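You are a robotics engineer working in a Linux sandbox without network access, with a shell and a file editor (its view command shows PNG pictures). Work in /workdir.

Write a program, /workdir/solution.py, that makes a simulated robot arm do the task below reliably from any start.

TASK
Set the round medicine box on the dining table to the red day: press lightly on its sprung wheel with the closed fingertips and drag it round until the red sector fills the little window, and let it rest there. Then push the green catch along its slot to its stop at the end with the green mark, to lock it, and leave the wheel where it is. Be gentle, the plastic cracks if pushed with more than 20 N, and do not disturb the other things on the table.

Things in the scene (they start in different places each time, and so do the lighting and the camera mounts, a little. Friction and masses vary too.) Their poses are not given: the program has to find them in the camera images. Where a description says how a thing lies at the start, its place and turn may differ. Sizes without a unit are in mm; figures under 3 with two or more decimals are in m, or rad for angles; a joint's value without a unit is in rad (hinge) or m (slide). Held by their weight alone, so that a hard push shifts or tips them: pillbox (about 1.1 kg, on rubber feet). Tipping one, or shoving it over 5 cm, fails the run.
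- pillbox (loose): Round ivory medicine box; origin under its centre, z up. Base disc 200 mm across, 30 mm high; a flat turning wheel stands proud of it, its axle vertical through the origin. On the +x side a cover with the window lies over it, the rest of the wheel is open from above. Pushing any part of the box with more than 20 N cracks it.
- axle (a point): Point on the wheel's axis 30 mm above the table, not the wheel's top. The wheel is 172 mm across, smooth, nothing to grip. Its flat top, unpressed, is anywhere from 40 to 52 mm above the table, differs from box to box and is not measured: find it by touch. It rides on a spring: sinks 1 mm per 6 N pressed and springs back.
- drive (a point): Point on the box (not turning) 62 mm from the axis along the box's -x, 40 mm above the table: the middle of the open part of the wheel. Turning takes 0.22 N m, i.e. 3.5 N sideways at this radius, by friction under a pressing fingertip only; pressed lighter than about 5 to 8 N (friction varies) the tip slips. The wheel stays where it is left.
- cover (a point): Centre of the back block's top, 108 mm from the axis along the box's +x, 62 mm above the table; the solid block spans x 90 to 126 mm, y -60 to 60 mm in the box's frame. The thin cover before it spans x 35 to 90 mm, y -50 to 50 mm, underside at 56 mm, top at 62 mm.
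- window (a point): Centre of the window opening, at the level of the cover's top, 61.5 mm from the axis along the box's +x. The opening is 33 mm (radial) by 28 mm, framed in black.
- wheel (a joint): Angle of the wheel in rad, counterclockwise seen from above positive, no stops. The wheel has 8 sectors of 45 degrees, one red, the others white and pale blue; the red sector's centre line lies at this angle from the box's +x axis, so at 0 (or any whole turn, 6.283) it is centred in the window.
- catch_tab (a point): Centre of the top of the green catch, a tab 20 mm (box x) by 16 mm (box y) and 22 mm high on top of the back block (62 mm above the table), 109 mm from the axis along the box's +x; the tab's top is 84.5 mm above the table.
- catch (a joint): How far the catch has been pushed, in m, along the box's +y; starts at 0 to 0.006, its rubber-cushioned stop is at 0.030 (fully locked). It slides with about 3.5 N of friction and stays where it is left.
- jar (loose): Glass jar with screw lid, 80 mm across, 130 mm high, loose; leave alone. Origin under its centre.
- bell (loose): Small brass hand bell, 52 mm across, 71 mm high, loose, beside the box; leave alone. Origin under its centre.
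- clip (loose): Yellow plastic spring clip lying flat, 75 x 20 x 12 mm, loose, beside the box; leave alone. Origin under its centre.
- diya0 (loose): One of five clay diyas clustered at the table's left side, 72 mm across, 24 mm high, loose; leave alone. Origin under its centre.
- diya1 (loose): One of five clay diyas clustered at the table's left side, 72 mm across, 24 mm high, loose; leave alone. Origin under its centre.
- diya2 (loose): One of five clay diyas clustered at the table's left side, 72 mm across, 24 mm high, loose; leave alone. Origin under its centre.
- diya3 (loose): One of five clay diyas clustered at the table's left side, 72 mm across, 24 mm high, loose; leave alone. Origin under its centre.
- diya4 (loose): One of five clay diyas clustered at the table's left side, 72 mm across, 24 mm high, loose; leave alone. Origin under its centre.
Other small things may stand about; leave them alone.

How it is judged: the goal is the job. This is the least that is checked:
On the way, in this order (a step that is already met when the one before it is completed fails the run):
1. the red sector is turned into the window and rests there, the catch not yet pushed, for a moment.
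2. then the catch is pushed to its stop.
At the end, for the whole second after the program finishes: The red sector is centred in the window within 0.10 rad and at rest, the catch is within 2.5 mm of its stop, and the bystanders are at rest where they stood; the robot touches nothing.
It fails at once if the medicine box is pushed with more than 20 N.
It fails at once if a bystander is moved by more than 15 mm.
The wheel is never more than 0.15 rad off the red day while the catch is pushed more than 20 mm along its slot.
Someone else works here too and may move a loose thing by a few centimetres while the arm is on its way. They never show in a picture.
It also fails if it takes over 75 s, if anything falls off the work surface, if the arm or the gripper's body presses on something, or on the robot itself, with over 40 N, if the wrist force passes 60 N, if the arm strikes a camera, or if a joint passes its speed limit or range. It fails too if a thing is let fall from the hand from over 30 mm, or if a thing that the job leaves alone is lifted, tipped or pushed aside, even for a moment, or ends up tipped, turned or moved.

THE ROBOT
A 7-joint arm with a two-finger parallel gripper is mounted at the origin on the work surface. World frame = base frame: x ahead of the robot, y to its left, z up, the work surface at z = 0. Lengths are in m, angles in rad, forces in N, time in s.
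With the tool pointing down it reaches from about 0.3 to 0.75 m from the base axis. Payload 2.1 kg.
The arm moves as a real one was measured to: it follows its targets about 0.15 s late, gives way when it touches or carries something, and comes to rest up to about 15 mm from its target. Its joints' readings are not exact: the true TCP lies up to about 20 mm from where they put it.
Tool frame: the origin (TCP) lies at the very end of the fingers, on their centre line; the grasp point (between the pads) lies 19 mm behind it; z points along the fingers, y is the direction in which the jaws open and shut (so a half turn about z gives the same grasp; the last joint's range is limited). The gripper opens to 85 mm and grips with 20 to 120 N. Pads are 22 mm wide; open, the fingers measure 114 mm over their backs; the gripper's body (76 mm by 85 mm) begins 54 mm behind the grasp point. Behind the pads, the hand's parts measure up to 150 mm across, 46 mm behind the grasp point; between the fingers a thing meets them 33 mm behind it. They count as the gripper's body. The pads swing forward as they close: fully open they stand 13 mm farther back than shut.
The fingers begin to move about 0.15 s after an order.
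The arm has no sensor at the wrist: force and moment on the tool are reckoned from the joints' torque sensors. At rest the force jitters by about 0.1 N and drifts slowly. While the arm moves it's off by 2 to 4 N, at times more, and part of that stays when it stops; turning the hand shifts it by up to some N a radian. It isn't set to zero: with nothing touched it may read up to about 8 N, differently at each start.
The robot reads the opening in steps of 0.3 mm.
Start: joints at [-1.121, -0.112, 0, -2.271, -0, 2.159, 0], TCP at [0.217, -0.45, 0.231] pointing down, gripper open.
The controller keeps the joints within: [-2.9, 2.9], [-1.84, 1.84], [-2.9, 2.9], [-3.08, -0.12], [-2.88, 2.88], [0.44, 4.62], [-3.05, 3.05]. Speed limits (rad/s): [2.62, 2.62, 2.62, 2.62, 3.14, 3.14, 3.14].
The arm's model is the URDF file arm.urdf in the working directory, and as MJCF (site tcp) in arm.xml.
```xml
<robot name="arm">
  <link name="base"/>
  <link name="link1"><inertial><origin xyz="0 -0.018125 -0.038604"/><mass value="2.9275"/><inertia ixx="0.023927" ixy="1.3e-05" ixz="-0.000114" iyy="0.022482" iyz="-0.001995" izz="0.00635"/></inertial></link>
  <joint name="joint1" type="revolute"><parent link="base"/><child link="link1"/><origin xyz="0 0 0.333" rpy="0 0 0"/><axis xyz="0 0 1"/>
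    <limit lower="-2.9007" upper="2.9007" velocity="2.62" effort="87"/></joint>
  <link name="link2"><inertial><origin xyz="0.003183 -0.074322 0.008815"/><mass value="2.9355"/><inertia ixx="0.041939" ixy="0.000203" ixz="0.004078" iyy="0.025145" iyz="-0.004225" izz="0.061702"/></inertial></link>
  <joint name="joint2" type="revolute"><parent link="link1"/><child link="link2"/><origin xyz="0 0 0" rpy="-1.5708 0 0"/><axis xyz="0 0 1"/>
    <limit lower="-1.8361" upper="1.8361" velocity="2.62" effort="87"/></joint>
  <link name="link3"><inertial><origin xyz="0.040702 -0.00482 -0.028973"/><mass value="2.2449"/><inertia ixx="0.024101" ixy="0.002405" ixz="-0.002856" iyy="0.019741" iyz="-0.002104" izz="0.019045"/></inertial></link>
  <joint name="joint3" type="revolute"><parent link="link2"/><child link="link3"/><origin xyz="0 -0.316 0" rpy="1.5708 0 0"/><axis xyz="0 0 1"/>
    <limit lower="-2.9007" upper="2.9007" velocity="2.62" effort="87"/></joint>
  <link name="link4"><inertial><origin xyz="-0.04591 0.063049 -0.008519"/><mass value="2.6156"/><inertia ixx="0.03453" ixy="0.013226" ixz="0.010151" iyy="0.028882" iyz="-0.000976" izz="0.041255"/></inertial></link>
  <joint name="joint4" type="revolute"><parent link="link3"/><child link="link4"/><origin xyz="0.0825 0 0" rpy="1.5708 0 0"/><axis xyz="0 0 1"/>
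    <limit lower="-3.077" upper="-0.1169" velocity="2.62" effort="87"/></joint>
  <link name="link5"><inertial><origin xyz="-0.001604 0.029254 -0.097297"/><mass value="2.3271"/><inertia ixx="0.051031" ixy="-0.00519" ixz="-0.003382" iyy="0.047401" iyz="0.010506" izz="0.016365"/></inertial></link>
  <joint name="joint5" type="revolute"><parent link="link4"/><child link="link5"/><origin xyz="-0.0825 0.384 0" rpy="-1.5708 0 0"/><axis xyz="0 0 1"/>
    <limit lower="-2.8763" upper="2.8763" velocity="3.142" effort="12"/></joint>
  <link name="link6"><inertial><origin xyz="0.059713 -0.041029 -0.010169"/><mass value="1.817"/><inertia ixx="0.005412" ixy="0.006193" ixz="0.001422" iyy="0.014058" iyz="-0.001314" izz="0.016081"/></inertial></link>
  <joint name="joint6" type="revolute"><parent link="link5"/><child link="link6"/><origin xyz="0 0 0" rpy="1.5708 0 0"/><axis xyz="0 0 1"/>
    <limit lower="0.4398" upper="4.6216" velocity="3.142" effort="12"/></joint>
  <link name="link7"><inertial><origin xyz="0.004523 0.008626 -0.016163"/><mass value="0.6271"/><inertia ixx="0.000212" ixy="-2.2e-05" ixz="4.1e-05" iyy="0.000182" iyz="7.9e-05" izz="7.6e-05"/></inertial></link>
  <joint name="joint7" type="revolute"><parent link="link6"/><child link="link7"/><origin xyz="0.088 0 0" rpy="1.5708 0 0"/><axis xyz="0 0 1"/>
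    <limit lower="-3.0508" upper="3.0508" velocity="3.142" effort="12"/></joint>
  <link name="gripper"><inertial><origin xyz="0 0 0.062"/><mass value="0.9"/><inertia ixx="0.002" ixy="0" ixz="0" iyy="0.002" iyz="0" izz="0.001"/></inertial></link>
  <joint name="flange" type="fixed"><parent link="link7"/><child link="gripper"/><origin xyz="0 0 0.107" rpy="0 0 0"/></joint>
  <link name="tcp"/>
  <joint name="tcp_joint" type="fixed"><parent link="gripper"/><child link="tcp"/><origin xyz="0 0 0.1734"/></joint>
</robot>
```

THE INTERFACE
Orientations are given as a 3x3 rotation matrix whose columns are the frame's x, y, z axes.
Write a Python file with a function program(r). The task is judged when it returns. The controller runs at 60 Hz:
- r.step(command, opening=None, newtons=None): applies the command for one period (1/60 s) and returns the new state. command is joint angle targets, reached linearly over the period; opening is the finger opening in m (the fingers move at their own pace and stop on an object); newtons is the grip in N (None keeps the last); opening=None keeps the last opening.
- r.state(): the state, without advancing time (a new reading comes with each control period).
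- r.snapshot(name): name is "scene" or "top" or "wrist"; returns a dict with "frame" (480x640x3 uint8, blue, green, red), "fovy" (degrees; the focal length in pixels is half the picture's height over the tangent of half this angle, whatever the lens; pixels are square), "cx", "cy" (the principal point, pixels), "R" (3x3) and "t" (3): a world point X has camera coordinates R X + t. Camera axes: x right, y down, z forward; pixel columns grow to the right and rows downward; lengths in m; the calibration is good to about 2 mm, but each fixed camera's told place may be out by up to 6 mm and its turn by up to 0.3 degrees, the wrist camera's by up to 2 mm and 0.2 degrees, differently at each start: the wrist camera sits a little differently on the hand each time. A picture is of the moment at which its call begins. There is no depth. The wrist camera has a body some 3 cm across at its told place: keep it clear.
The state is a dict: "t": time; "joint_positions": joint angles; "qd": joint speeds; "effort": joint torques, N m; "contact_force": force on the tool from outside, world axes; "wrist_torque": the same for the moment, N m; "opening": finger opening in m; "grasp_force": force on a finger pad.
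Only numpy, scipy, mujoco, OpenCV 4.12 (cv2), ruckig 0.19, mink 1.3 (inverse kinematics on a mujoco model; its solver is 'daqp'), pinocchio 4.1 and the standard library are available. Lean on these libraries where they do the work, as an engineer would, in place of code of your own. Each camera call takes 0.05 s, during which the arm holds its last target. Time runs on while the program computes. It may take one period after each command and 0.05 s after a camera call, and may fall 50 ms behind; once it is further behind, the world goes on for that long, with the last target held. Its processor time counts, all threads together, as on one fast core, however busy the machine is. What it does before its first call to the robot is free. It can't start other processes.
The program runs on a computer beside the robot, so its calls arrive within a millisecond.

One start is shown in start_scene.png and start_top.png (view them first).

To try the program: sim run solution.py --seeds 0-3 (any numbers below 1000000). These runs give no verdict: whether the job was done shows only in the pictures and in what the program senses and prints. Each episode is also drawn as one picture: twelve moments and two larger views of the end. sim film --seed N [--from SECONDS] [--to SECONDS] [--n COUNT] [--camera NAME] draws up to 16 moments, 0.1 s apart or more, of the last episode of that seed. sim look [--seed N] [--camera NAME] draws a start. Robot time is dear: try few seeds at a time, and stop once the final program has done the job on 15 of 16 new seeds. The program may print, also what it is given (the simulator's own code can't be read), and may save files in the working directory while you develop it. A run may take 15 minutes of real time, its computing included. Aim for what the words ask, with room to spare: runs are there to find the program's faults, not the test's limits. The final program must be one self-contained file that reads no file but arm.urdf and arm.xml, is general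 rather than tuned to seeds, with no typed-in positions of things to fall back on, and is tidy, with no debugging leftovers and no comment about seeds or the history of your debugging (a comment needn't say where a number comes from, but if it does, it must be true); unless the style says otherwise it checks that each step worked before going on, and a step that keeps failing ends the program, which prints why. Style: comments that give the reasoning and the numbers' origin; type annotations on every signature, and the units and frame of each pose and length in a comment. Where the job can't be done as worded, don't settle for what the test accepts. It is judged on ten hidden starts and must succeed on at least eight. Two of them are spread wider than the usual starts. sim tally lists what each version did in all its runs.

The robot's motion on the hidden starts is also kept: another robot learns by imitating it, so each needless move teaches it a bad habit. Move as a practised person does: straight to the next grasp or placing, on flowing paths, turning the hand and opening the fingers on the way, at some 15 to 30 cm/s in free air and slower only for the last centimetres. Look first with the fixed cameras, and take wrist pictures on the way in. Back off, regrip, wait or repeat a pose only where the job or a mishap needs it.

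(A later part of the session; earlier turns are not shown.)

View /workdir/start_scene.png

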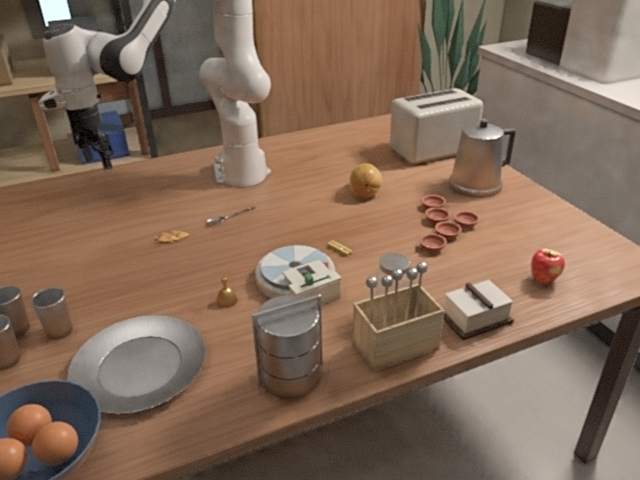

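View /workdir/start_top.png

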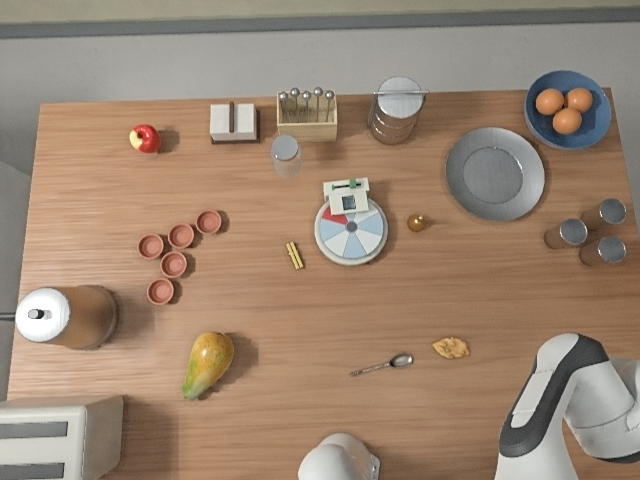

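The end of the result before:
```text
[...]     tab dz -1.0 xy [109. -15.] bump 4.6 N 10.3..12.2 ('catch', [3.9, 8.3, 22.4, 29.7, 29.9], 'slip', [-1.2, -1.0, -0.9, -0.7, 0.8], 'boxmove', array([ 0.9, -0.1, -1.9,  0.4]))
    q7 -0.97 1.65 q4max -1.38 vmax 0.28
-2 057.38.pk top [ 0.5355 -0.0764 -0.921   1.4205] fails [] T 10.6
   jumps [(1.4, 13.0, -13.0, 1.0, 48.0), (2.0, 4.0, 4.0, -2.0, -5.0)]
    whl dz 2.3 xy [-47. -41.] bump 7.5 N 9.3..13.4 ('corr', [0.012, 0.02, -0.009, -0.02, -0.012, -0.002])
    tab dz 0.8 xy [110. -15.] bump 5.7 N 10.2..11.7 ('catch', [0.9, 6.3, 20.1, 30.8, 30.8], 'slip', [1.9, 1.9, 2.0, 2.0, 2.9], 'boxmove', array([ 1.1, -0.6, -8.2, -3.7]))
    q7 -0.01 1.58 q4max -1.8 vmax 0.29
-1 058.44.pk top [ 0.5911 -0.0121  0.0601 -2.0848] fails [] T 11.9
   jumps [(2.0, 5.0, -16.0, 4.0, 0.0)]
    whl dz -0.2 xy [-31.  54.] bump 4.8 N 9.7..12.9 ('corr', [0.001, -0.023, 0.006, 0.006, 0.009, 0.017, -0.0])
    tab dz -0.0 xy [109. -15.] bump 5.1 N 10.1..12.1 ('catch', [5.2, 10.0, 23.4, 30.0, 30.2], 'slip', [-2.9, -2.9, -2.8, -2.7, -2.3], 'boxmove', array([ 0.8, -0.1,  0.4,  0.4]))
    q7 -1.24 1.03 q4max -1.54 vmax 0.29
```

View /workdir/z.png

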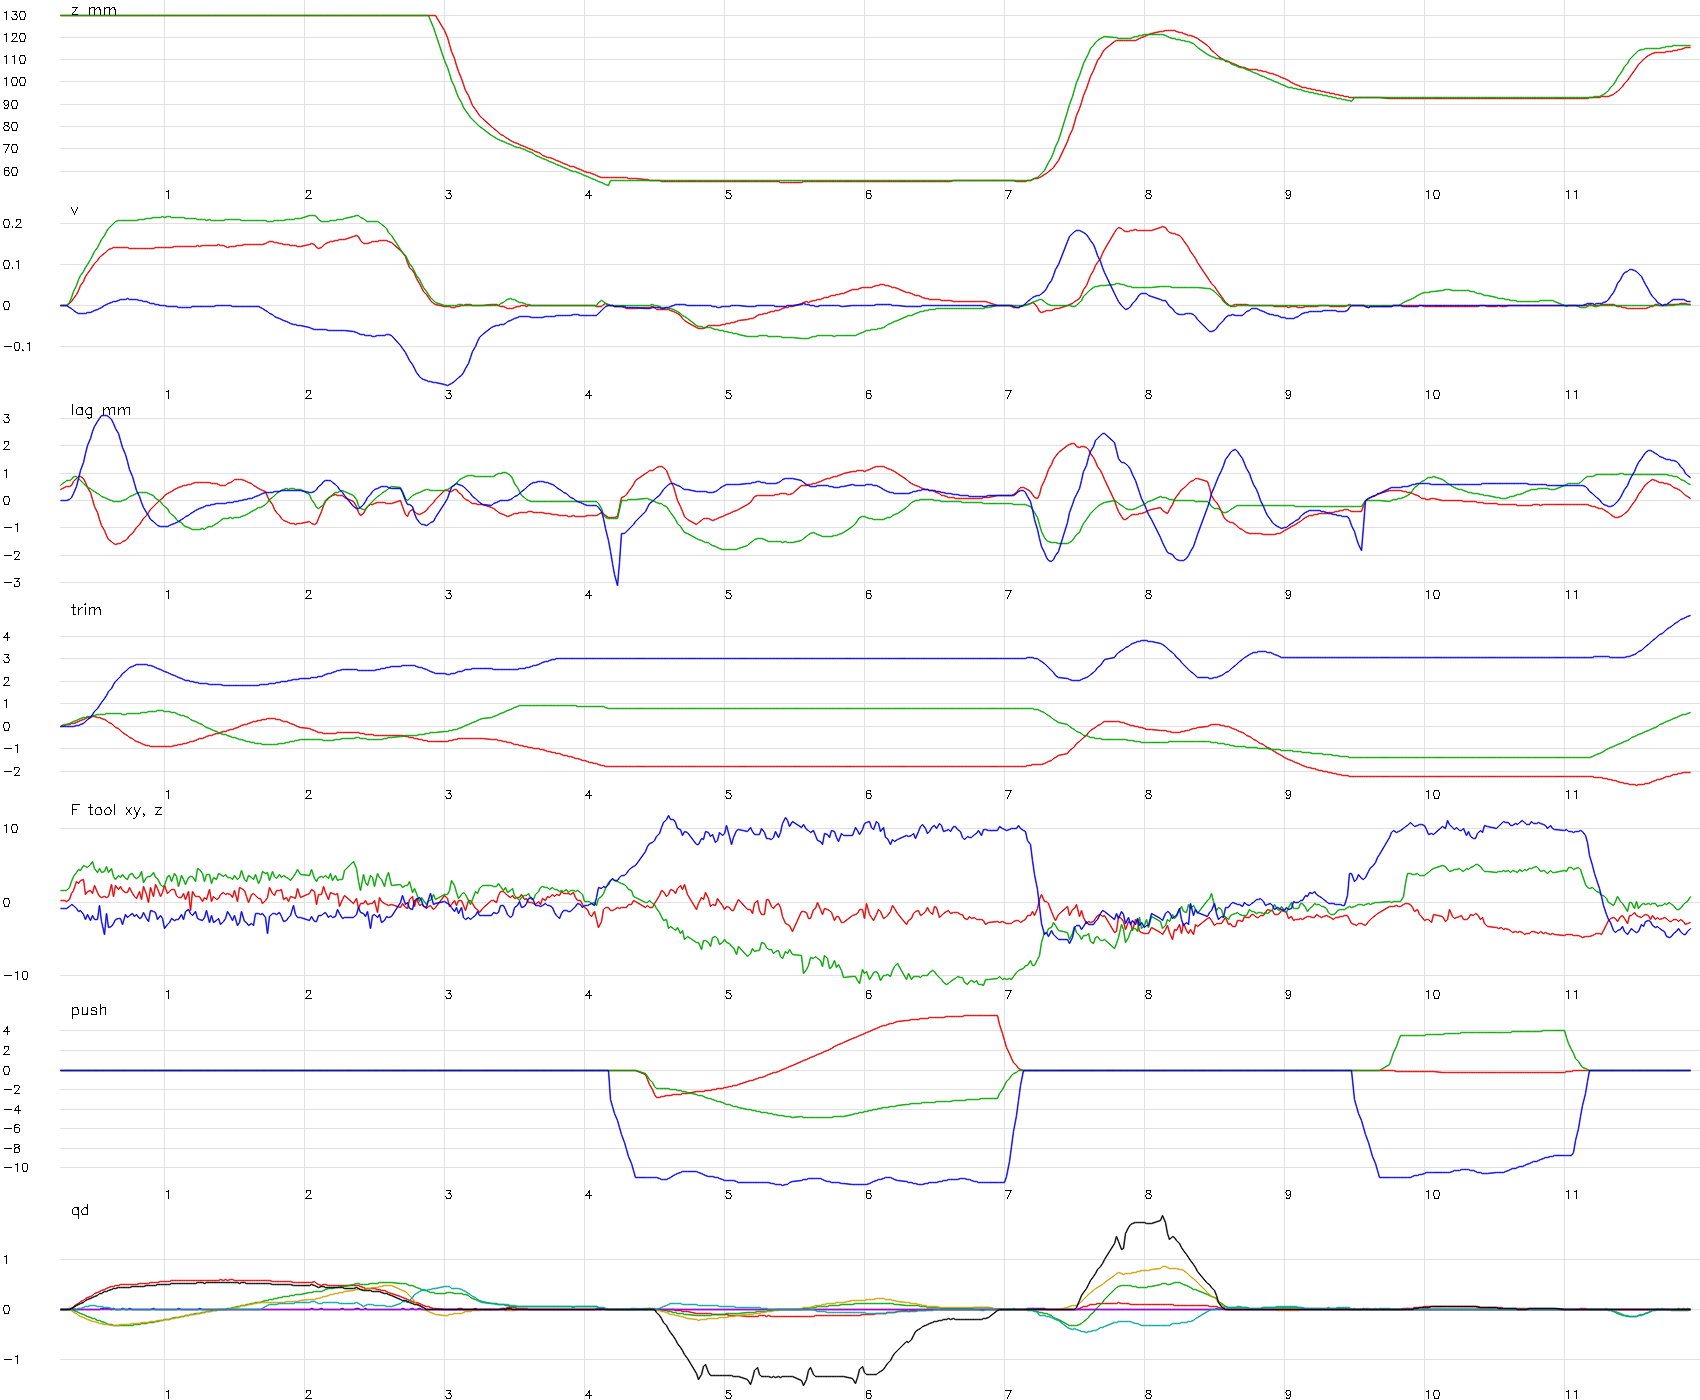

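```bash
cd /workdir; sed -n 1,345p solution.py
```

```bash
cd /workdir; sed -n '346,$p' solution.py; awk 'length>120{print FILENAME": "FNR}' solution.py
```

```text
"""Set the medicine box to the red day and lock it.

The box is found with the top camera and then followed with the wrist camera by fitting its known
shape to each picture. The shut fingertips press on the wheel and carry it round, the hand turning
with it so that the tips need not skid. Then they push the catch home the same way, from on top: a
level push at its side can swivel the box on its feet instead, whereas pressing down pins the box.

Units are m, rad, N and s. Frames:
  world  the robot's base frame as the joint readings give it. The wrist camera's told pose has the
         same error as the TCP's, so what it sees is right relative to the fingers.
  box    origin on the table under the axle, +x towards the window, z up.
  tool   origin at the fingertips (TCP), z along the fingers, y across the jaws.
A "pose" is (x, y, z, yaw) of the TCP in the world, pointing down; yaw is the tool x axis' heading.
"""
from collections import deque
from collections.abc import Callable
from dataclasses import dataclass
from typing import Any

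import cv2
import mink
import mujoco
import numpy as np
from ruckig import ControlInterface, InputParameter, OutputParameter, Ruckig, Synchronization
from scipy.optimize import approx_fprime
from scipy.spatial.transform import Rotation

Array = np.ndarray

# The box, from the task's description (m, box frame).
WHEEL_RADIUS = 0.086
WHEEL_TOP_RANGE = (0.040, 0.052)
DRIVE_RADIUS = 0.062
COVER_TOP = 0.062
COVER = (0.035, 0.090, -0.050, 0.050)  # rectangles are x from, x to, y from, y to
BLOCK = (0.090, 0.126, -0.060, 0.060)
TAB_X, TAB_FRONT, TAB_TOP = 0.109, 0.099, 0.0845
CATCH_START, CATCH_STOP = 0.003, 0.030  # its travel at the start (give or take 3 mm) and at its stop
# Details the description leaves out, measured in wrist pictures (m, box frame).
HUB_RADIUS = 0.014
PAINT_RADIUS = 0.085
WINDOW_FRAME = (0.0423, 0.0810, -0.0168, 0.0168)
SLOT = (0.1052, 0.1130, -0.040, 0.040)
TAB_Y0 = -0.0185  # the tab's centre when the catch is at 0

# The box's state vector: its origin (m) and tilt (rad) in the world, its heading (rad), the wheel's
# angle (rad, box frame) and the height of the wheel's top (m, box frame).
X, Y, Z, ROLL, PITCH, YAW, WHEEL, TOP = range(8)
ON_BODY, ON_WHEEL = range(2)

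# Contrasts, as weights on log(blue, green, red). Ratios of channels ignore shadows and exposure.
BRIGHT = np.array([1.0, 1.0, 1.0]) / 3
BLUE = np.array([1.0, 0.0, -1.0])
RED = np.array([0.0, -1.0, 1.0])
GREEN = np.array([-0.5, 1.0, -0.5])

# Outline of the shut gripper as the wrist camera sees it, with a margin (m, tool frame), traced in
# a wrist picture: fingertips, knuckles, and the linkage out to the picture's sides.
GRIPPER_OUTLINE = np.array([
    [-0.005, 0.110, -0.100], [-0.017, 0.030, -0.047], [-0.016, 0.019, -0.045], [-0.013, 0.017, -0.012],
    [-0.015, 0.010, 0.0], [-0.015, -0.010, 0.0],
    [-0.013, -0.017, -0.012], [-0.016, -0.019, -0.045], [-0.017, -0.030, -0.047], [-0.005, -0.110, -0.100],
])


class Failure(Exception):
    """A step that could not be done; the message says why."""


def wrap(angle: float) -> float:
    """The same angle in [-pi, pi)."""
    return (angle + np.pi) % (2 * np.pi) - np.pi


def heading(angle: float | Array) -> Array:
    """Horizontal unit vector(s) at this angle from +x."""
    return np.stack([np.cos(angle), np.sin(angle), np.zeros_like(angle)], axis=-1)


def corners(rectangle: tuple[float, float, float, float], z: float) -> Array:
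    """A level rectangle's corners, counterclockwise (m, box frame)."""
    x0, x1, y0, y1 = rectangle
    return np.array([[x0, y0, z], [x1, y0, z], [x1, y1, z], [x0, y1, z]])


def to_world(box: Array, points: Array, part: int | Array = ON_BODY) -> Array:
    """World positions (m) of points on the box's parts, for the state `box`.

    Points are in the box frame, with the wheel at angle 0; wheel points have z from its top.
    """
    part = np.asarray(part)[..., None]
    c, s = np.cos(box[WHEEL]), np.sin(box[WHEEL])
    turned = points @ np.array([[c, s, 0], [-s, c, 0], [0, 0, 1]]) + [0, 0, box[TOP]]
    return np.where(part == ON_WHEEL, turned, points) @ attitude(box).T + box[:3]


def attitude(box: Array) -> Array:
    """Rotation from the box frame to the world; the tilt is about the world's axes."""
    return Rotation.from_euler("zyx", box[[YAW, PITCH, ROLL]]).as_matrix()


# ---------------------------------------------------------------- seeing

class Picture:
    """A snapshot with its pinhole model and a mask of the pixels that the gripper leaves free."""

    def __init__(self, shot: dict[str, Any], gripper: Array | None = None) -> None:
        """`gripper` is the gripper's outline (m, world), for wrist pictures."""
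        self.frame = shot["frame"]
        height, width = self.frame.shape[:2]
        self.focal = height / 2 / np.tan(np.radians(shot["fovy"]) / 2)  # pixels
        self.centre = np.array([shot["cx"], shot["cy"]])  # pixels
        self.rotation, self.shift = np.asarray(shot["R"]), np.asarray(shot["t"])  # world to camera
        self.eye = -self.rotation.T @ self.shift  # m, world
        self.free = np.ones((height, width), np.uint8)
        if gripper is not None:
            outline = self.project(gripper)
            below = [[outline[-1, 0], 2 * height], [outline[0, 0], 2 * height]]
            cv2.fillPoly(self.free, [np.vstack([outline, below]).astype(np.int32)], 0)

    def project(self, points: Array) -> Array:
        """Pixels (column, row) of world points (m)."""
        seen = points @ self.rotation.T + self.shift
        return self.centre + self.focal * seen[..., :2] / np.maximum(seen[..., 2:], 1e-3)

    def sample(self, pixels: Array) -> tuple[Array, Array]:
        """Log colours at a 2-D array of pixels, and which of them are in view."""
        where = pixels.astype(np.float32)
        colour = cv2.remap(self.frame, where, None, cv2.INTER_LINEAR, borderMode=cv2.BORDER_REPLICATE)
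        # The offset keeps the noise of near-black pixels from looking like contrast.
        return np.log(colour + np.float32(10)), cv2.remap(self.free, where, None, cv2.INTER_NEAREST) > 0


class Edges:
    """Points along the box's painted and moulded edges, with the contrast to expect across each."""

    def __init__(self) -> None:
        rows: list[Array] = []

        def add(start: Array, end: Array, part: int, contrast: Array) -> None:
            """An edge that has more of `contrast` on its left, sampled about every 3 mm."""
            length = np.linalg.norm(end - start)
            count = max(1, round(length / 0.003))
            for share in (np.arange(count) + 0.5) / count:
                rows.append(np.r_[start + share * (end - start), (end - start) / length, contrast, part])

        def add_arc(radius: float, angles: Array, contrast: Array) -> None:
            for a, b in zip(angles, angles[1:]):
                add(radius * heading(a), radius * heading(b), ON_WHEEL, contrast)

        # Contrasts are scaled so that a good edge is a step of 0.5 or more. The white sectors hardly
        # differ from the ivory body, so only the red one and the blue ones (the odd ones) are used.
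        for sector in (0, 1, 3, 5, 7):
            contrast = 3 * BLUE if sector else RED
            a, b = (sector - 0.5) * np.pi / 4, (sector + 0.5) * np.pi / 4
            add(0.022 * heading(a), 0.083 * heading(a), ON_WHEEL, contrast)
            add(0.083 * heading(b), 0.022 * heading(b), ON_WHEEL, contrast)
            add_arc(PAINT_RADIUS, np.linspace(a + 0.05, b - 0.05, 20), contrast)
        add_arc(HUB_RADIUS, np.linspace(0, 2 * np.pi, 21), -1.5 * BRIGHT)
        for rectangle, sides, contrast in ((COVER, (0, 2, 3), 2 * BRIGHT), (BLOCK, (0, 1, 2), 2 * BRIGHT),
                                           (WINDOW_FRAME, (0, 1, 2, 3), -BRIGHT), (SLOT, (0, 2), -BRIGHT)):
            corner = corners(rectangle, COVER_TOP)
            for side in sides:
                add(corner[side], corner[(side + 1) % 4], ON_BODY, contrast)
        table = np.array(rows)
        self.points, self.along, self.contrast = table[:, :3], table[:, 3:6], table[:, 6:9]
        self.part = table[:, 9].astype(int)


EDGES = Edges()


def under_cover(box: Array, points: Array, eye: Array) -> Array:
    """Which world points (m) the cover or the block hides from `eye` (m, world), with 4 mm to spare."""
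    local, origin = (points - box[:3]) @ attitude(box), (eye - box[:3]) @ attitude(box)
    hidden = np.zeros(len(points), bool)
    for z in (COVER_TOP - 0.006, COVER_TOP):
        x, y, _ = (local + (origin - local) * (z - local[:, 2:]) / (origin[2] - local[:, 2:])).T
        for x0, x1, y0, y1 in (COVER, BLOCK):
            hidden |= (x > x0 - 0.004) & (x < x1 + 0.004) & (y > y0 - 0.004) & (y < y1 + 0.004)
    return hidden


def find_edges(picture: Picture, box: Array, reach: float) -> tuple[Array, Array, Array, Array]:
    """Look across each modelled edge, `reach` (m) to either side, for the step that belongs there.

    Returns per edge point: the unit normal and the offset along it (pixels), whether the point is in
    view, and whether a step was found.
    """
    world = to_world(box, EDGES.points, EDGES.part)
    pixels = picture.project(world)
    along = picture.project(to_world(box, EDGES.points + 1e-3 * EDGES.along, EDGES.part)) - pixels
    normal = np.c_[along[:, 1], -along[:, 0]] / np.linalg.norm(along, axis=1, keepdims=True)
    half = int(np.clip(reach * picture.focal / np.linalg.norm(picture.eye - box[:3]), 2, 30)) + 2
    offsets = np.arange(-half, half + 1)
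    colour, free = picture.sample(pixels[:, None] + offsets[:, None] * normal[:, None])
    profile = np.einsum("nkc,nc->nk", colour, EDGES.contrast)
    step = profile[:, 3:] + profile[:, 2:-1] - profile[:, 1:-2] - profile[:, :-3]
    step /= 2
    best = np.clip(step.argmax(axis=1), 1, step.shape[1] - 2)
    left, peak, right = (step[np.arange(len(best)), best + k] for k in (-1, 0, 1))
    vertex = 0.5 * (left - right) / np.minimum(left - 2 * peak + right, -1e-6)
    in_view = free.all(axis=1) & ~((EDGES.part == ON_WHEEL) & under_cover(box, world, picture.eye))
    found = in_view & (peak > 0.06) & (peak >= np.maximum(left, right))  # low, as glare washes the colours out
    return normal, offsets[best] + 1.5 + np.clip(vertex, -1, 1), in_view, found


def fit_box(picture: Picture, start: Array, prior: Array, covariance: Array) -> tuple[Array, Array, Array]:
    """Fit the box's state to the picture's edges from `start`, given an earlier estimate `prior`.

    Returns the state, its covariance, and per edge point +1 (fits), -1 (does not) or 0 (out of view).
    """
    box, stiffness = start.copy(), np.linalg.inv(covariance)
    for reach, tolerance in ((0.009, 6.0), (0.006, 3.0), (0.003, 1.5), (0.002, 1.0)):  # m, pixels
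        normal, offset, in_view, found = find_edges(picture, box, reach)

        def across(state: Array) -> Array:
            return (picture.project(to_world(state, EDGES.points, EDGES.part)) * normal).sum(axis=1)

        slope = approx_fprime(box, across, 1e-6)
        miss = np.zeros(len(offset))
        for _ in range(5):  # Cauchy weights, so that shadows and hidden edges do not pull
            weighted = slope.T * (found / (1 + (miss / tolerance) ** 2) / tolerance ** 2)
            information = weighted @ slope + stiffness
            change = np.linalg.solve(information, weighted @ offset + stiffness @ (prior - box))
            miss = offset - slope @ change
        box += change
    return box, np.linalg.inv(information), np.where(found & (np.abs(miss) < 2), 1, -1) * in_view


def search_box(picture: Picture, guesses: list[Array], reach: float, cover: bool = True) -> Array:
    """The best of `guesses` (states at one place), each slid up to `reach` (m) over the table.

    The picture is flattened onto the wheel's plane and compared with a painted plan of the box in three
    layers: pale, blue and red. Hidden pixels count neither way.
    """
    cell, half = 0.005, 30  # m; cells from the axle to the plan's edge
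    centre = to_world(guesses[0], np.zeros(3), ON_WHEEL)
    slide = round(reach / cell)
    span = np.arange(-half - slide, half + slide + 1) * cell
    grid = centre + np.stack([*np.meshgrid(span, span), np.zeros((len(span), len(span)))], axis=-1)
    colour, free = picture.sample(picture.project(grid))
    # Each threshold lies between measured values: blue/red is -0.55 on the table, -0.05 on white and
    # +0.13 on pale blue; red/green is 0.3 on the table and 0.85 on the red sector.
    layers = np.dstack([(colour @ BLUE + 0.28) / 0.1, (colour @ BLUE - 0.04) / 0.08, (colour @ RED - 0.58) / 0.1])
    layers = (np.clip(layers, -1, 1) * free[..., None]).astype(np.float32)

    def plan(box: Array) -> Array:
        canvas = np.zeros((2 * half + 1, 2 * half + 1, 3), np.float32)

        def paint(points: Array, part: int, value: tuple[float, float, float]) -> None:
            ray = to_world(box, points, part) - picture.eye
            flat = picture.eye + ray * (centre[2] - picture.eye[2]) / ray[:, 2:]
            cv2.fillConvexPoly(canvas, np.int32(16 * ((flat - centre)[:, :2] / cell + half)), value, shift=4)

        circle = heading(np.linspace(0, 2 * np.pi, 24, endpoint=False))
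        paint(0.125 * circle + [0, 0, 0.015], ON_BODY, (-0.5, 0, 0))  # bare table round the base
        paint(0.105 * circle + [0, 0, 0.015], ON_BODY, (0, 0, 0))
        paint(0.097 * circle + [0, 0, 0.030], ON_BODY, (1, 0, 0))
        for sector in range(8):
            wedge = np.vstack([np.zeros(3), WHEEL_RADIUS * heading((sector + np.linspace(-0.5, 0.5, 4)) * np.pi / 4)])
            paint(wedge, ON_WHEEL, (-1, 0, 3) if sector == 0 else (1, 1 if sector % 2 else -1, -0.4))
        for rectangle in (COVER, BLOCK) if cover else ():
            paint(corners(rectangle, COVER_TOP), ON_BODY, (1, -1, -0.4))
        return canvas

    matches = [cv2.minMaxLoc(cv2.matchTemplate(layers, plan(guess), cv2.TM_CCORR)) for guess in guesses]
    best = int(np.argmax([match[1] for match in matches]))
    box = guesses[best].copy()
    box[[X, Y]] += (np.array(matches[best][3]) - slide) * cell
    return box


def varied(box: Array, index: int, changes: Array) -> list[Array]:
    """Copies of the state with one entry changed by each of `changes`."""
    return [box + change * np.eye(len(box))[index] for change in changes]


def locate_box(picture: Picture, doubt: Array) -> tuple[Array, Array, Array]:
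    """Find the box anywhere within the arm's reach; returns what `fit_box` does.

    `doubt` is the error that the camera's told pose may put on the state (1 sigma, m or rad).
    """
    box = np.zeros(8)
    box[[X, TOP]] = 0.5, np.mean(WHEEL_TOP_RANGE)  # the search is centred mid-reach
    turn = np.linspace(-np.pi, np.pi, 48, endpoint=False)
    box = search_box(picture, varied(box, WHEEL, turn[::3]), 0.36, cover=False)
    # Then turn the body under the wheel until the cover fits, and the wheel under the cover.
    bodies = varied(box, YAW, turn)
    for body in bodies:
        body[WHEEL] -= body[YAW]
    box = search_box(picture, bodies, 0.02)
    box = search_box(picture, varied(box, WHEEL, np.linspace(-0.4, 0.4, 9)), 0.01)
    spread = np.array([0.02, 0.02, 0.003, 0.005, 0.005, 0.2, 0.2, 0.004])
    return fit_box(picture, box, box, np.diag(spread ** 2 + doubt ** 2))


def read_catch(picture: Picture, box: Array) -> float | None:
    """The catch's travel (m) from a wrist picture, or None if the tab does not show clearly.

    Scans across the foot of the tab's front face, which stays in view under the fingertips.
    """
    ys = np.arange(-0.032, 0.026, 0.0002)  # m, box frame; ends short of the green mark
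    y, z = np.meshgrid(ys, COVER_TOP + np.linspace(0.0015, 0.005, 5))
    colour, free = picture.sample(picture.project(to_world(box, np.dstack([np.full_like(y, TAB_FRONT), y, z]))))
    green = (colour @ GREEN).mean(axis=0)
    # Measured: ivory reads 0.02 and the tab 0.1 to 0.3 with the light, so its sides are at half the peak.
    ivory, peak = np.percentile(green, [30, 90])
    tab = ys[green > (ivory + peak) / 2]
    if not free.all() or peak - ivory < 0.04 or not 0.011 < np.ptp(tab) < 0.018:  # it is 16 mm wide, rounded
        return None
    return float(tab.mean()) - TAB_Y0


# ---------------------------------------------------------------- moving

PERIOD = 1 / 60
SNAPSHOT_TIME = 0.05

# The arm behaves as a joint spring plus a Cartesian spring at the flange, with joint friction and a
# pure delay. These figures were fitted to a logged move in free air (residual about 1 mrad).
DELAY = 0.075
JOINT_STIFFNESS = np.diag([41.0, 31.0, 51.0, 26.0, 36.0, 26.0, 10.0])  # N m/rad
JOINT_DAMPING = np.diag([4.7, 6.4, 5.4, 5.0, 3.0, 1.8, 0.9])  # N m s/rad
JOINT_FRICTION = np.array([0.87, 1.09, 0.81, 0.90, 0.90, 0.91, 0.44])  # N m
FLANGE_STIFFNESS = np.diag([695.0] * 3 + [11.6] * 3)  # N/m, N m/rad
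FLANGE_DAMPING = np.diag([30.0] * 3 + [1.6] * 3)  # N s/m, N m s/rad

# Some joint friction leaks into the vertical force reading (N per joint, by its direction of motion);
# fitted to logged moves in free air.
FRICTION_LEAK = np.array([0.0, 0.68, 0.0, -0.41, 0.0, 0.32, 0.0])

ALL_AXES = np.eye(3)
NO_AXES = np.zeros((3, 3))
NO_FORCE = np.zeros(3)
UP = np.array([0.0, 0.0, 1.0])


class Ramp:
    """A jerk-limited reference that can be given a new target at any time."""

    def __init__(self, start: Array, speed: list[float], acceleration: list[float], by_speed: bool = False) -> None:
        """With `by_speed` the targets are speeds instead of positions."""
        self.planner = Ruckig(len(start), PERIOD)
        self.input, self.output = InputParameter(len(start)), OutputParameter(len(start))
```

```text
        self.input.current_position = list(start)
        self.input.max_velocity, self.input.max_acceleration = speed, acceleration
        self.input.max_jerk = [8 * a for a in acceleration]  # full acceleration builds up in 1/8 s
        self.input.synchronization = Synchronization.Phase  # straight lines
        self.by_speed = by_speed
        if by_speed:
            self.input.control_interface = ControlInterface.Velocity

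    @property
    def motion(self) -> Array:
        """Rows: position, speed, acceleration."""
        return np.array([self.input.current_position, self.input.current_velocity, self.input.current_acceleration])

    def advance(self, target: Array | list[float], periods: int) -> Array:
        """Move on by `periods` control periods and return the new motion."""
        if self.by_speed:
            self.input.target_velocity = list(target)
        else:
            self.input.target_position = list(target)
        for _ in range(periods):
            self.planner.update(self.input, self.output)
            self.output.pass_to_input(self.input)
        return self.motion


class Arm:
    """Follows tool-down references, and pushes with a chosen force, by inverting the arm's springs."""

    def __init__(self, robot: Any) -> None:
        self.robot = robot
        self.model = mujoco.MjModel.from_xml_path("arm.xml")
        self.planned, self.measured = mink.Configuration(self.model), mink.Configuration(self.model)
        self.tool_task = mink.FrameTask("tcp", "site", position_cost=1.0, orientation_cost=1.0)
        # Joints 3 and 5 stay at rest: the arm keeps to a vertical plane and fewer joints stick and slip.
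        self.plane_task = mink.PostureTask(self.model, cost=np.array([0, 0, 0.3, 0, 0.3, 0, 0]))
        self.plane_task.set_target(np.zeros(7))
        self.limits = [mink.ConfigurationLimit(self.model)]
        self.lifts: deque[float] = deque(maxlen=15)  # N, upward on the tool, over the last quarter second
        self.read(robot.state())
        self.planned.update(self.state["joint_positions"])
        self.history = deque([(self.time, self.position)], maxlen=12)  # times and reference positions
        self.trim = np.zeros(3)  # m, world; takes up what the model leaves of the tracking error
        self.restart(np.r_[self.position, np.arctan2(self.axes[1, 0], self.axes[0, 0])])

    def read(self, state: dict[str, Any]) -> None:
        """Take in a new state: time (s), TCP position (m) and tool axes in the world, force."""
        self.state, self.time = state, state["t"]
        self.measured.update(state["joint_positions"])
        tool = self.measured.get_transform_frame_to_world("tcp", "site")
        self.position, self.axes = tool.translation(), tool.rotation().as_matrix()
        self.lifts.append(state["contact_force"][2] - FRICTION_LEAK @ np.tanh(np.asarray(state["qd"]) / 0.02))

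    def lift(self, samples: int = 3) -> float:
        """Mean of the latest readings of the upward force on the tool (N), still with the sensor's offset."""
        return float(np.mean(list(self.lifts)[-samples:]))

    def restart(self, pose: Array) -> None:
        """Start the free-air references afresh, at rest at `pose`."""
        self.level = Ramp(pose[[0, 1, 3]], [0.21, 0.21, 1.6], [0.6, 0.6, 4.0])  # x, y, yaw
        self.height = Ramp(pose[2:3], [0.3], [1.0], by_speed=True)
        self.pose = pose

    @property
    def periods(self) -> int:
        """How many periods the next command has to cover; more than one after a snapshot."""
        return 1 + min(round((self.time - self.history[-1][0]) / PERIOD), 5)

    @property
    def lag(self) -> Array:
        """From the TCP to where it should be by now, given the arm's delay (m, world)."""
        times, positions = zip(*self.history)
        return np.array([np.interp(self.time - DELAY, times, p) for p in np.transpose(positions)]) - self.position

    def jacobian(self, point: Array) -> Array:
        """6x7 Jacobian (world axes) of a point (m, world) on the hand, in the planned configuration."""
        rows = np.zeros((6, 7))
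        mujoco.mj_jac(self.model, self.planned.data, rows[:3], rows[3:], point, self.model.body("gripper").id)
        return rows

    def drive(self, motion: Array, push: Array, servo: Array, hold: bool) -> None:
        """Command one period of `motion` (rows: pose, its speed, its acceleration).

        `push` is the force to exert (N, world). `servo` projects onto the directions in which position
        errors are trimmed out; those in contact must be left out. `hold` says a snapshot follows: the
        command then stands for 0.05 s, so it is aimed at the middle of that time to keep the motion even.
        """
        self.pose = motion[0]
        self.trim = np.clip(self.trim + 3.0 * PERIOD * servo @ self.lag, -0.02, 0.02)  # 3/s: slow against the delay
        aim = motion[0] + motion[1] * hold * SNAPSHOT_TIME / 2
        down = mink.SO3.from_z_radians(aim[3]) @ mink.SO3.from_x_radians(np.pi)
        self.tool_task.set_target(mink.SE3.from_rotation_and_translation(down, aim[:3] + self.trim))
        for _ in range(2):
            step = mink.solve_ik(self.planned, [self.tool_task, self.plane_task], 1.0, "daqp", 1e-5, limits=self.limits)
            self.planned.integrate_inplace(step, 1.0)

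        data = self.planned.data
        tip, flange = self.jacobian(data.site("tcp").xpos), self.jacobian(data.body("gripper").xpos)
        moving = [0, 1, 3, 4, 5, 6]
        rates = np.zeros((2, 7))  # joint speeds and accelerations
        rates[:, moving] = np.linalg.solve(tip[:, moving], np.insert(motion[1:], [3, 3], 0, axis=1).T).T
        mujoco.mj_crb(self.model, data)
        inertial = np.zeros(7)
        mujoco.mj_mulM(self.model, data, inertial, rates[1])
        torque = (inertial + (JOINT_DAMPING + flange.T @ FLANGE_DAMPING @ flange) @ rates[0]
                  + JOINT_FRICTION * np.tanh(rates[0] / 0.015) + tip[:3].T @ push)
        command = self.planned.q + np.linalg.solve(JOINT_STIFFNESS + flange.T @ FLANGE_STIFFNESS @ flange, torque)
        self.read(self.robot.step(command, 0.0, 60.0))
        self.history.append((self.time, motion[0, :3]))

    def travel(self, goal: Array, climb: float, servo: Array = ALL_AXES, hold: bool = False) -> None:
        """One period towards the x, y and yaw of the pose `goal`, rising at `climb` (m/s)."""
        level = self.level.advance(goal[[0, 1, 3]], self.periods)
        height = self.height.advance([climb], self.periods)
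        self.drive(np.c_[level[:, :2], height, level[:, 2]], NO_FORCE, servo, hold)

    def climb_to(self, z: float) -> float:
        """The climb rate (m/s) that eases the reference onto the height `z` (m, world)."""
        here, speed, _ = self.height.motion[:, 0]
        return float(np.clip(5.0 * (z - here - 0.1 * speed), -0.18, 0.2))

    def wrist_picture(self) -> Picture:
        """Take a wrist picture, with the gripper masked."""
        picture = Picture(self.robot.snapshot("wrist"), GRIPPER_OUTLINE @ self.axes.T + self.position)
        self.read(self.robot.state())
        return picture


# ---------------------------------------------------------------- keeping track of the box

# How far the state may change between two pictures (1 sigma; m or rad, in the state's order). Even a box
# at rest seems to move a little, because the arm's reading error changes with its configuration.
MAY_BE_MOVED = np.array([0.020, 0.020, 0.004, 0.004, 0.004, 0.100, 0.002, 0.001])
WHEEL_TURNING = np.array([0.002, 0.002, 0.001, 0.002, 0.002, 0.002, 0.060, 0.001])
AT_REST = np.array([0.002, 0.002, 0.001, 0.004, 0.004, 0.010, 0.010, 0.001])
# Between a fixed camera and the wrist camera lies the arm's whole reading error, up to 20 mm.
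READING_ERROR = np.array([0.010, 0.010, 0.012, 0.015, 0.015, 0.030, 0.010, 0.002])


def is_good(agreement: Array, least: int, share: float = 0.7) -> bool:
    """Whether a fit rests on at least `least` edge points and on this `share` of those in view."""
    return (agreement > 0).sum() >= max(least, share * (agreement != 0).sum())


class Tracker:
    """The running estimate of the box's state (see X ... TOP) and of the catch's travel (m)."""

    def __init__(self, arm: Arm) -> None:
        self.arm = arm
        self.catch: float | None = None  # from the latest wrist picture, if that showed it
        self.looked = self.seen = self.cover_seen = -np.inf  # s: last wrist picture, good fit, fit with the cover
        for camera in ("top", "scene", "top"):
            self.box, self.covariance, agreement = locate_box(Picture(arm.robot.snapshot(camera)), np.zeros(8))
            if is_good(agreement, 150):
                break
        else:
            raise Failure("the fixed cameras do not show the medicine box")
        self.loosen(READING_ERROR)
        arm.read(arm.robot.state())

    @property
    def wheel_error(self) -> float:
        """How far the red sector is from the window's centre (rad)."""
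        return wrap(self.box[WHEEL])

    def loosen(self, drift: Array) -> None:
        """Allow for a change of the state by about `drift`."""
        self.covariance = self.covariance + np.diag(drift ** 2)

    def is_due(self, interval: float) -> bool:
        """Whether `interval` (s) has passed since the last wrist picture."""
        return self.arm.time - self.looked >= interval

    def look(self, drift: Array, search: bool = False) -> bool:
        """Update from a wrist picture and say whether that worked. `search` allows for a moved box."""
        self.looked, self.catch = self.arm.time, None
        picture = self.arm.wrist_picture()
        covariance = self.covariance + np.diag(drift ** 2)
        fit = fit_box(picture, self.box, self.box, covariance)
        least = 16  # with the fingers on the wheel only some 25 points are in view
        if search and not is_good(fit[2], 40, 0.85):
            guess = search_box(picture, varied(self.box, YAW, np.linspace(-0.4, 0.4, 9)), 0.08)
            other = fit_box(picture, guess, self.box, covariance)
            if other[2].sum() > fit[2].sum() + 10:
                fit, least = other, 40  # a jump needs more evidence
        if not is_good(fit[2], least):
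            return False
        self.box, self.covariance, agreement = fit
        self.seen = self.looked
        if all((agreement[EDGES.part == part] > 0).sum() >= 50 for part in (ON_BODY, ON_WHEEL)):
            self.cover_seen = self.looked
            self.catch = read_catch(picture, self.box)
        return True

    def find_again(self) -> None:
        """Rise to where the wrist camera takes in the whole box, and search for it from scratch."""
        arm = self.arm
        print("lost sight of the box; looking for it from above")
        lookout = np.r_[to_world(self.box, np.array([0.06, 0.0, 0.23])), self.box[YAW]]
        while np.abs(arm.pose - lookout).max() > 0.003:
            is_high = arm.pose[2] > 0.16  # above the 130 mm jar
            arm.travel(lookout if is_high else arm.pose, arm.climb_to(lookout[2]))
        box, covariance, agreement = locate_box(arm.wrist_picture(), READING_ERROR)
        if not is_good(agreement, 150):
            raise Failure("the wrist camera cannot find the medicine box")
        box[YAW] = self.box[YAW] + wrap(box[YAW] - self.box[YAW])
        self.box, self.covariance = box, covariance
        arm.read(arm.robot.state())
        self.looked = self.seen = self.cover_seen = arm.time


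# ---------------------------------------------------------------- the job

PRESS = 11.0  # N; 3 N above the worst slip limit. Sticking joints add up to 4 N, well short of cracking
RESISTANCE = 3.5  # N sideways, of the wheel at DRIVE_RADIUS and of the catch alike
STROKE_TOLERANCE = 0.002  # m at the fingertips, or 0.03 rad of the wheel
WHEEL_TOLERANCE = 0.06  # rad; the task allows 0.10, the rest is left for the camera's error
CATCH_TOLERANCE = 0.0015  # m; the task allows 2.5 mm, likewise
MAX_SWING = 1.75  # rad to either side of the box's -x; the fingers then clear the cover by about 10 mm
HOVER = 0.014  # m above a surface, where the fingers slow down to feel for it
FEEL_SPEED = 0.028  # m/s from there on
TAB_CLEARANCE = 0.025  # m above the tab, the highest part of the box, when flying over it
ATTEMPTS = 3


def fly(arm: Arm, tracker: Tracker, goal: Callable[[], Array], clearance: Callable[[float], float],
        confirmed: Callable[[], bool], abandon: Callable[[], bool] = lambda: False) -> None:
    """Fly to the pose `goal()`, which wrist pictures keep correcting, and come down on it from above.

    The tip keeps `clearance(distance)` (m) above the goal while it is `distance` (m) to the side, and does
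    not come down before `confirmed()`. Returns on the move, HOVER above the goal, or on `abandon()`.
    """
    deadline, hovered = arm.time + 14.0, 0
    while not abandon():
        if arm.time > deadline:
            raise Failure("could not get the fingers into place over the box")
        pose = goal()
        distance = np.linalg.norm(pose[:2] - arm.pose[:2])
        in_line = (distance < 0.003 and np.linalg.norm(pose[:2] - arm.position[:2]) < 0.005
                   and abs(pose[3] - arm.pose[3]) < 0.03)
        if in_line and confirmed() and arm.pose[2] - pose[2] < HOVER:
            return
        hovered = hovered + 1 if in_line and not confirmed() else 0
        if hovered * PERIOD > 0.6:
            tracker.find_again()
            continue
        # The 2 mm dead band keeps small corrections from interrupting the descent.
        height = clearance(max(distance - 0.002, 0.0 if confirmed() else 0.06))
        # Easing towards a point 6 mm short of HOVER brings the tip through it at about FEEL_SPEED.
        climb = arm.climb_to(pose[2] + max(height, HOVER - 0.006 if in_line else HOVER))
        if tracker.seen < tracker.looked and arm.pose[2] < 0.17:
            climb = max(climb, 0.0)  # the last picture did not fit: no lower until one does
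        # Coming off the wheel, rise past the cover before moving sideways.
        is_low = arm.pose[2] < tracker.box[Z] + COVER_TOP and distance > 0.015
        look = distance < 0.2 and not is_low and tracker.is_due(0.3)
        arm.travel(arm.pose if is_low else pose, climb, hold=look)
        if look:
            tracker.look(MAY_BE_MOVED, search=True)


def reach_wheel(arm: Arm, tracker: Tracker) -> None:
    """Bring the fingertips to just above the wheel, where the stroke is to begin."""
    # The stroke takes the shorter way round and is centred on the open side of the wheel.
    swing = tracker.wheel_error / 2
    # The tool's x axis points at the axle, unless joint 7 (joint 1 minus the yaw) would pass 2.75 rad.
    base = np.arctan2(tracker.box[Y], tracker.box[X])
    room = 2.75 - abs(swing)
    offset = base + np.clip(wrap(tracker.box[YAW] - base), -room, room) - tracker.box[YAW]
    start, ceiling = arm.time, max(arm.pose[2], 0.16)

    def goal() -> Array:
        box = tracker.box
        return np.r_[to_world(box, -DRIVE_RADIUS * heading(swing) + box[TOP] * UP), box[YAW] + offset + swing]

    def clearance(distance: float) -> float:
        # Steep near the goal, so as to pass well above the bell, the cover and the catch.
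        return min(min(2.5 * distance, 0.09) + 0.3 * distance, ceiling - goal()[2])

    fly(arm, tracker, goal, clearance, lambda: tracker.seen > max(start, arm.time - 1.0))


def reach_catch(arm: Arm, tracker: Tracker, travel: float) -> bool:
    """Bring the fingertips to just above the tab, the catch being at about `travel` (m).

    The window is checked on the way: returns False, still in the air, if the wheel is off the red day.
    """
    start = arm.time

    def goal() -> Array:
        # The jaws' axis lies along the slot, which keeps the knuckles over the box and the window in view.
        return np.r_[to_world(tracker.box, np.array([TAB_X, TAB_Y0 + travel, TAB_TOP])), tracker.box[YAW]]

    def checked() -> bool:
        return tracker.cover_seen > start

    def wheel_is_off() -> bool:
        return checked() and abs(tracker.wheel_error) > WHEEL_TOLERANCE

    fly(arm, tracker, goal, lambda distance: min(distance, TAB_CLEARANCE), checked, wheel_is_off)
    return not wheel_is_off()


def touch(arm: Arm, box: Array, level: float, speed: float) -> float:
    """Sink onto the box's surface at the height `level` (m, box frame), meeting it at `speed` (m/s).

    Returns what the lift reads just before, in the air (N).
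    """
    spot = arm.pose.copy()
    surface = spot[2] - ((spot[:3] - box[:3]) @ attitude(box)[:, 2] - level)  # m, world; good to a few mm
    while arm.pose[2] > surface + 0.006:
        arm.travel(spot, -FEEL_SPEED)
    zero = arm.lift(15)
    while arm.lift() - zero < 3.0:  # N; above the reading's wander at this speed
        if arm.pose[2] < surface - 0.016:
            raise Failure("the fingertips felt nothing where the camera showed the box")
        arm.travel(spot, -speed, servo=ALL_AXES - np.outer(UP, UP))
    return zero


@dataclass
class Track:
    """The level arc or line along which a part of the box guides the fingertips; the hand turns with it."""

    origin: Array  # pose at progress 0
    direction: float  # rad, world: heading of growing progress there
    curvature: float  # 1/m, positive to the left
    span: tuple[float, float]  # m: least and greatest progress allowed
    speed: float  # m/s

    def axes(self, progress: float) -> tuple[Array, Array]:
        """Unit vectors (world) forward and to the left at `progress` (m)."""
        angle = self.direction + self.curvature * progress
        return heading(angle), heading(angle + np.pi / 2)

    def point(self, progress: float) -> Array:
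        """The position (m, world) at `progress` (m), by way of the chord."""
        half_turn = self.curvature * progress / 2
        return self.origin[:3] + progress * np.sinc(half_turn / np.pi) * heading(self.direction + half_turn)

    def motion(self, progress: float, speed: float, gain: float, side: float) -> Array:
        """Rows for `Arm.drive` from the progress, its speed and acceleration, and an offset to the left (m)."""
        forward, left = self.axes(progress)
        turn = self.curvature
        return np.array([np.r_[self.point(progress) + side * left, self.origin[3] + turn * progress],
                         np.r_[speed * forward, turn * speed],
                         np.r_[gain * forward + turn * speed ** 2 * left, turn * gain]])

    def locate(self, position: Array, near: float) -> tuple[float, float]:
        """Progress and offset to the left (m) of a world position that lies close to the progress `near`."""
        forward, left = self.axes(near)
        offset = position - self.point(near)
        return near + offset @ forward, offset @ left


class Stroke:
    """Presses the fingertips on a part of the box and carries it along a track by friction."""

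    def __init__(self, arm: Arm, track: Track, zero: float, observe: Callable[[float], float]) -> None:
        """`zero` is from `touch`. `observe(left)` takes a picture and returns how far the part really has
        to go (m, signed), given how far it would have to without slip."""
        self.arm, self.track, self.zero, self.observe = arm, track, zero, observe
        self.ramp = Ramp(np.zeros(1), [track.speed], [0.25], by_speed=True)
        self.here, self.side = track.locate(arm.position, 0.0)  # m: the tips' progress, the reference's offset
        self.press, self.drag = PRESS, 0.0  # N asked of the arm, downward and forward

    def follow(self, pace: float, press: float, drag: float, hold: bool = False) -> None:
        """One period at about `pace` (m/s, signed), exerting `press` downward and `drag` forward (N)."""
        progress, speed, gain = self.ramp.advance([pace], self.arm.periods)[:, 0]
        push = drag * self.track.axes(progress)[0] - press * UP
        self.arm.drive(self.track.motion(progress, speed, gain, self.side), push, NO_AXES, hold)
        self.here, offset = self.track.locate(self.arm.position, self.here)
        self.side += 3.0 * PERIOD * (offset - self.side)  # give way sideways: all the grip goes into the stroke

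    def slide(self, left: float) -> tuple[float, bool]:
        """Move the part by `left` (m, signed). Returns what is left, and whether the contact stayed sound."""
        arm, track = self.arm, self.track
        aim, sense, extra_drag = self.here + left, np.sign(left), 0.0
        start = looked = moved = arm.time
        while True:
            end = np.clip(aim, *track.span)
            to_go, pressing = sense * (end - self.here), arm.lift() - self.zero
            # Guards: near cracking the box, sunk off the part's edge, or getting nowhere.
            if pressing > 17.0 or abs(arm.position[2] - track.origin[2]) > 0.008 or arm.time > start + 6.0:
                print(f"broke off a stroke after {arm.time - start:.1f} s, pressing with {pressing:.1f} N")
                return aim - self.here, False
            # Ease in over the last 25 mm, so that late pictures can still shorten the stroke. From the final
            # 12 mm/s the reference needs 1 mm to stop.
            progress, speed, _ = self.ramp.motion[:, 0]
            ahead = sense * (end - progress)
            pace = np.clip(4.0 * (ahead - 0.1 * abs(speed)), 0.012, track.speed) if ahead > 0.001 else 0.0
            if pace > 0 or abs(speed) > 0.002:
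                moved = arm.time
            elif to_go < 0.001 or arm.time > moved + 0.2:  # there, or held back as the catch is by its stop
                return aim - self.here, True
            # Integral terms take up the joints' friction; both are slow against the arm's delay.
            if arm.time > start + 0.1:
                self.press = np.clip(self.press + 5.0 * PERIOD * (PRESS - pressing), PRESS - 8.0, PRESS + 6.0)
            extra_drag = np.clip(extra_drag + 1500.0 * PERIOD * arm.lag @ track.axes(self.here)[0], -4.0, 4.0)
            self.drag += np.clip(sense * RESISTANCE + extra_drag - self.drag, -0.6, 0.6)  # builds up in 0.1 s
            look = arm.time > looked + 0.3 and to_go > 0.005
            self.follow(sense * pace, self.press, self.drag, look)
            if look:
                aim, looked = self.here + self.observe(aim - self.here), arm.time

    def run(self, left: float) -> float:
        """Press, move the part by `left` (m, signed) and ease off; returns what is left then."""
        for press in np.linspace(3.0, PRESS, 12):
            self.follow(0.0, press, 0.0)
        left = self.observe(left)
        # Check before letting go: a nudge now saves a second stroke.
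        for _ in range(ATTEMPTS):
            left, is_sound = self.slide(left)
            if not is_sound:
                break
            left = self.observe(left)
            if abs(left) < STROKE_TOLERANCE:
                break
        # Take the sideways force off first, so that the tips do not skid as the press goes.
        for share in np.linspace(1.0, 0.0, 12):
            self.follow(0.0, self.press * min(1.0, 1.5 * share), self.drag * share ** 2)
        self.arm.restart(self.arm.pose)
        return left


def turn_wheel(arm: Arm, tracker: Tracker) -> None:
    """From just above the wheel: press on it and drag it round to the red day."""
    zero = touch(arm, tracker.box, tracker.box[TOP], 0.025)  # its spring takes the bump
    inward = (to_world(tracker.box, np.zeros(3), ON_WHEEL) - arm.position)[:2]
    radius, facing = np.linalg.norm(inward), np.arctan2(inward[1], inward[0])
    swing = wrap(facing - tracker.box[YAW])
    # At 6 N/mm the wheel sinks another 1.3 mm as the press builds up. Progress is counterclockwise.
    track = Track(np.r_[arm.position - 0.0013 * UP, arm.pose[3]], facing - np.pi / 2, 1 / radius,
                  (radius * (-MAX_SWING - swing), radius * (MAX_SWING - swing)), 0.075)

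    def observe(left: float) -> float:
        tracker.box[WHEEL] = -left / radius
        tracker.look(WHEEL_TURNING)
        return -radius * tracker.box[WHEEL]

    left = Stroke(arm, track, zero, observe).run(-radius * tracker.wheel_error)
    tracker.box[WHEEL] = -left / radius
    tracker.loosen(WHEEL_TURNING)


def push_catch(arm: Arm, tracker: Tracker, travel: float) -> None:
    """From just above the tab, the catch being at about `travel` (m): push it to its stop and rise clear."""
    zero = touch(arm, tracker.box, TAB_TOP, 0.014)  # the tab is rigid: at 25 mm/s the bump reads over 10 N
    home = CATCH_STOP + 0.001  # m; aiming 1 mm past the stop seats the catch in its cushion
    # With 6 mm of slip the tips still rest on more than half of the tab.
    track = Track(np.r_[arm.position, arm.pose[3]], tracker.box[YAW] + np.pi / 2, 0.0,
                  (0.0, home - travel + 0.006), 0.035)

    def observe(left: float) -> float:
        tracker.look(AT_REST)
        return left if tracker.catch is None else home - tracker.catch

    Stroke(arm, track, zero, observe).run(home - travel)
    rise(arm, arm.pose[2] + TAB_CLEARANCE)


def rise(arm: Arm, z: float) -> None:
    """Go straight up to the height `z` (m, world) and come to rest."""
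    over = arm.pose.copy()
    while arm.pose[2] < z - 0.002:
        arm.travel(over, arm.climb_to(z))
    for _ in range(6):
        arm.travel(over, 0.0)


def inspect_catch(tracker: Tracker) -> float:
    """The catch's travel (m), seen from above it."""
    for _ in range(ATTEMPTS):
        if tracker.look(MAY_BE_MOVED, search=True) and tracker.catch is not None:
            return tracker.catch
    raise Failure("cannot see whether the catch is at its stop")


def set_and_lock(arm: Arm, tracker: Tracker) -> None:
    """Turn the wheel, then push the catch; each is checked by sight and tried again if it fell short."""
    for _ in range(ATTEMPTS):
        reach_wheel(arm, tracker)
        turn_wheel(arm, tracker)
        if reach_catch(arm, tracker, CATCH_START):
            break
        print(f"the wheel is {tracker.wheel_error:+.3f} rad off the red day")
    else:
        raise Failure("the wheel would not come to rest on the red day")

    travel = CATCH_START
    for attempt in range(ATTEMPTS):
        if attempt and not reach_catch(arm, tracker, travel):
            raise Failure("the wheel left the red day while the catch was being pushed")
        push_catch(arm, tracker, travel)
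        travel = inspect_catch(tracker)
        if travel > CATCH_STOP - CATCH_TOLERANCE:
            break
        print(f"the catch stopped at {1000 * travel:.1f} mm")
    else:
        raise Failure("the catch would not go to its stop")
    if abs(tracker.wheel_error) > WHEEL_TOLERANCE + 0.02:  # allowing for the camera's scatter
        raise Failure(f"locked, but with the wheel {tracker.wheel_error:+.3f} rad off the red day")
    print(f"locked: wheel {tracker.wheel_error:+.3f} rad from the red day, catch at {1000 * travel:.1f} mm")


def program(r: Any) -> None:
    """Do the job with the robot interface `r`."""
    arm = Arm(r)
    try:
        set_and_lock(arm, Tracker(arm))
    except Failure as reason:
        print(f"stopped: {reason}")
        rise(arm, 0.15)
```

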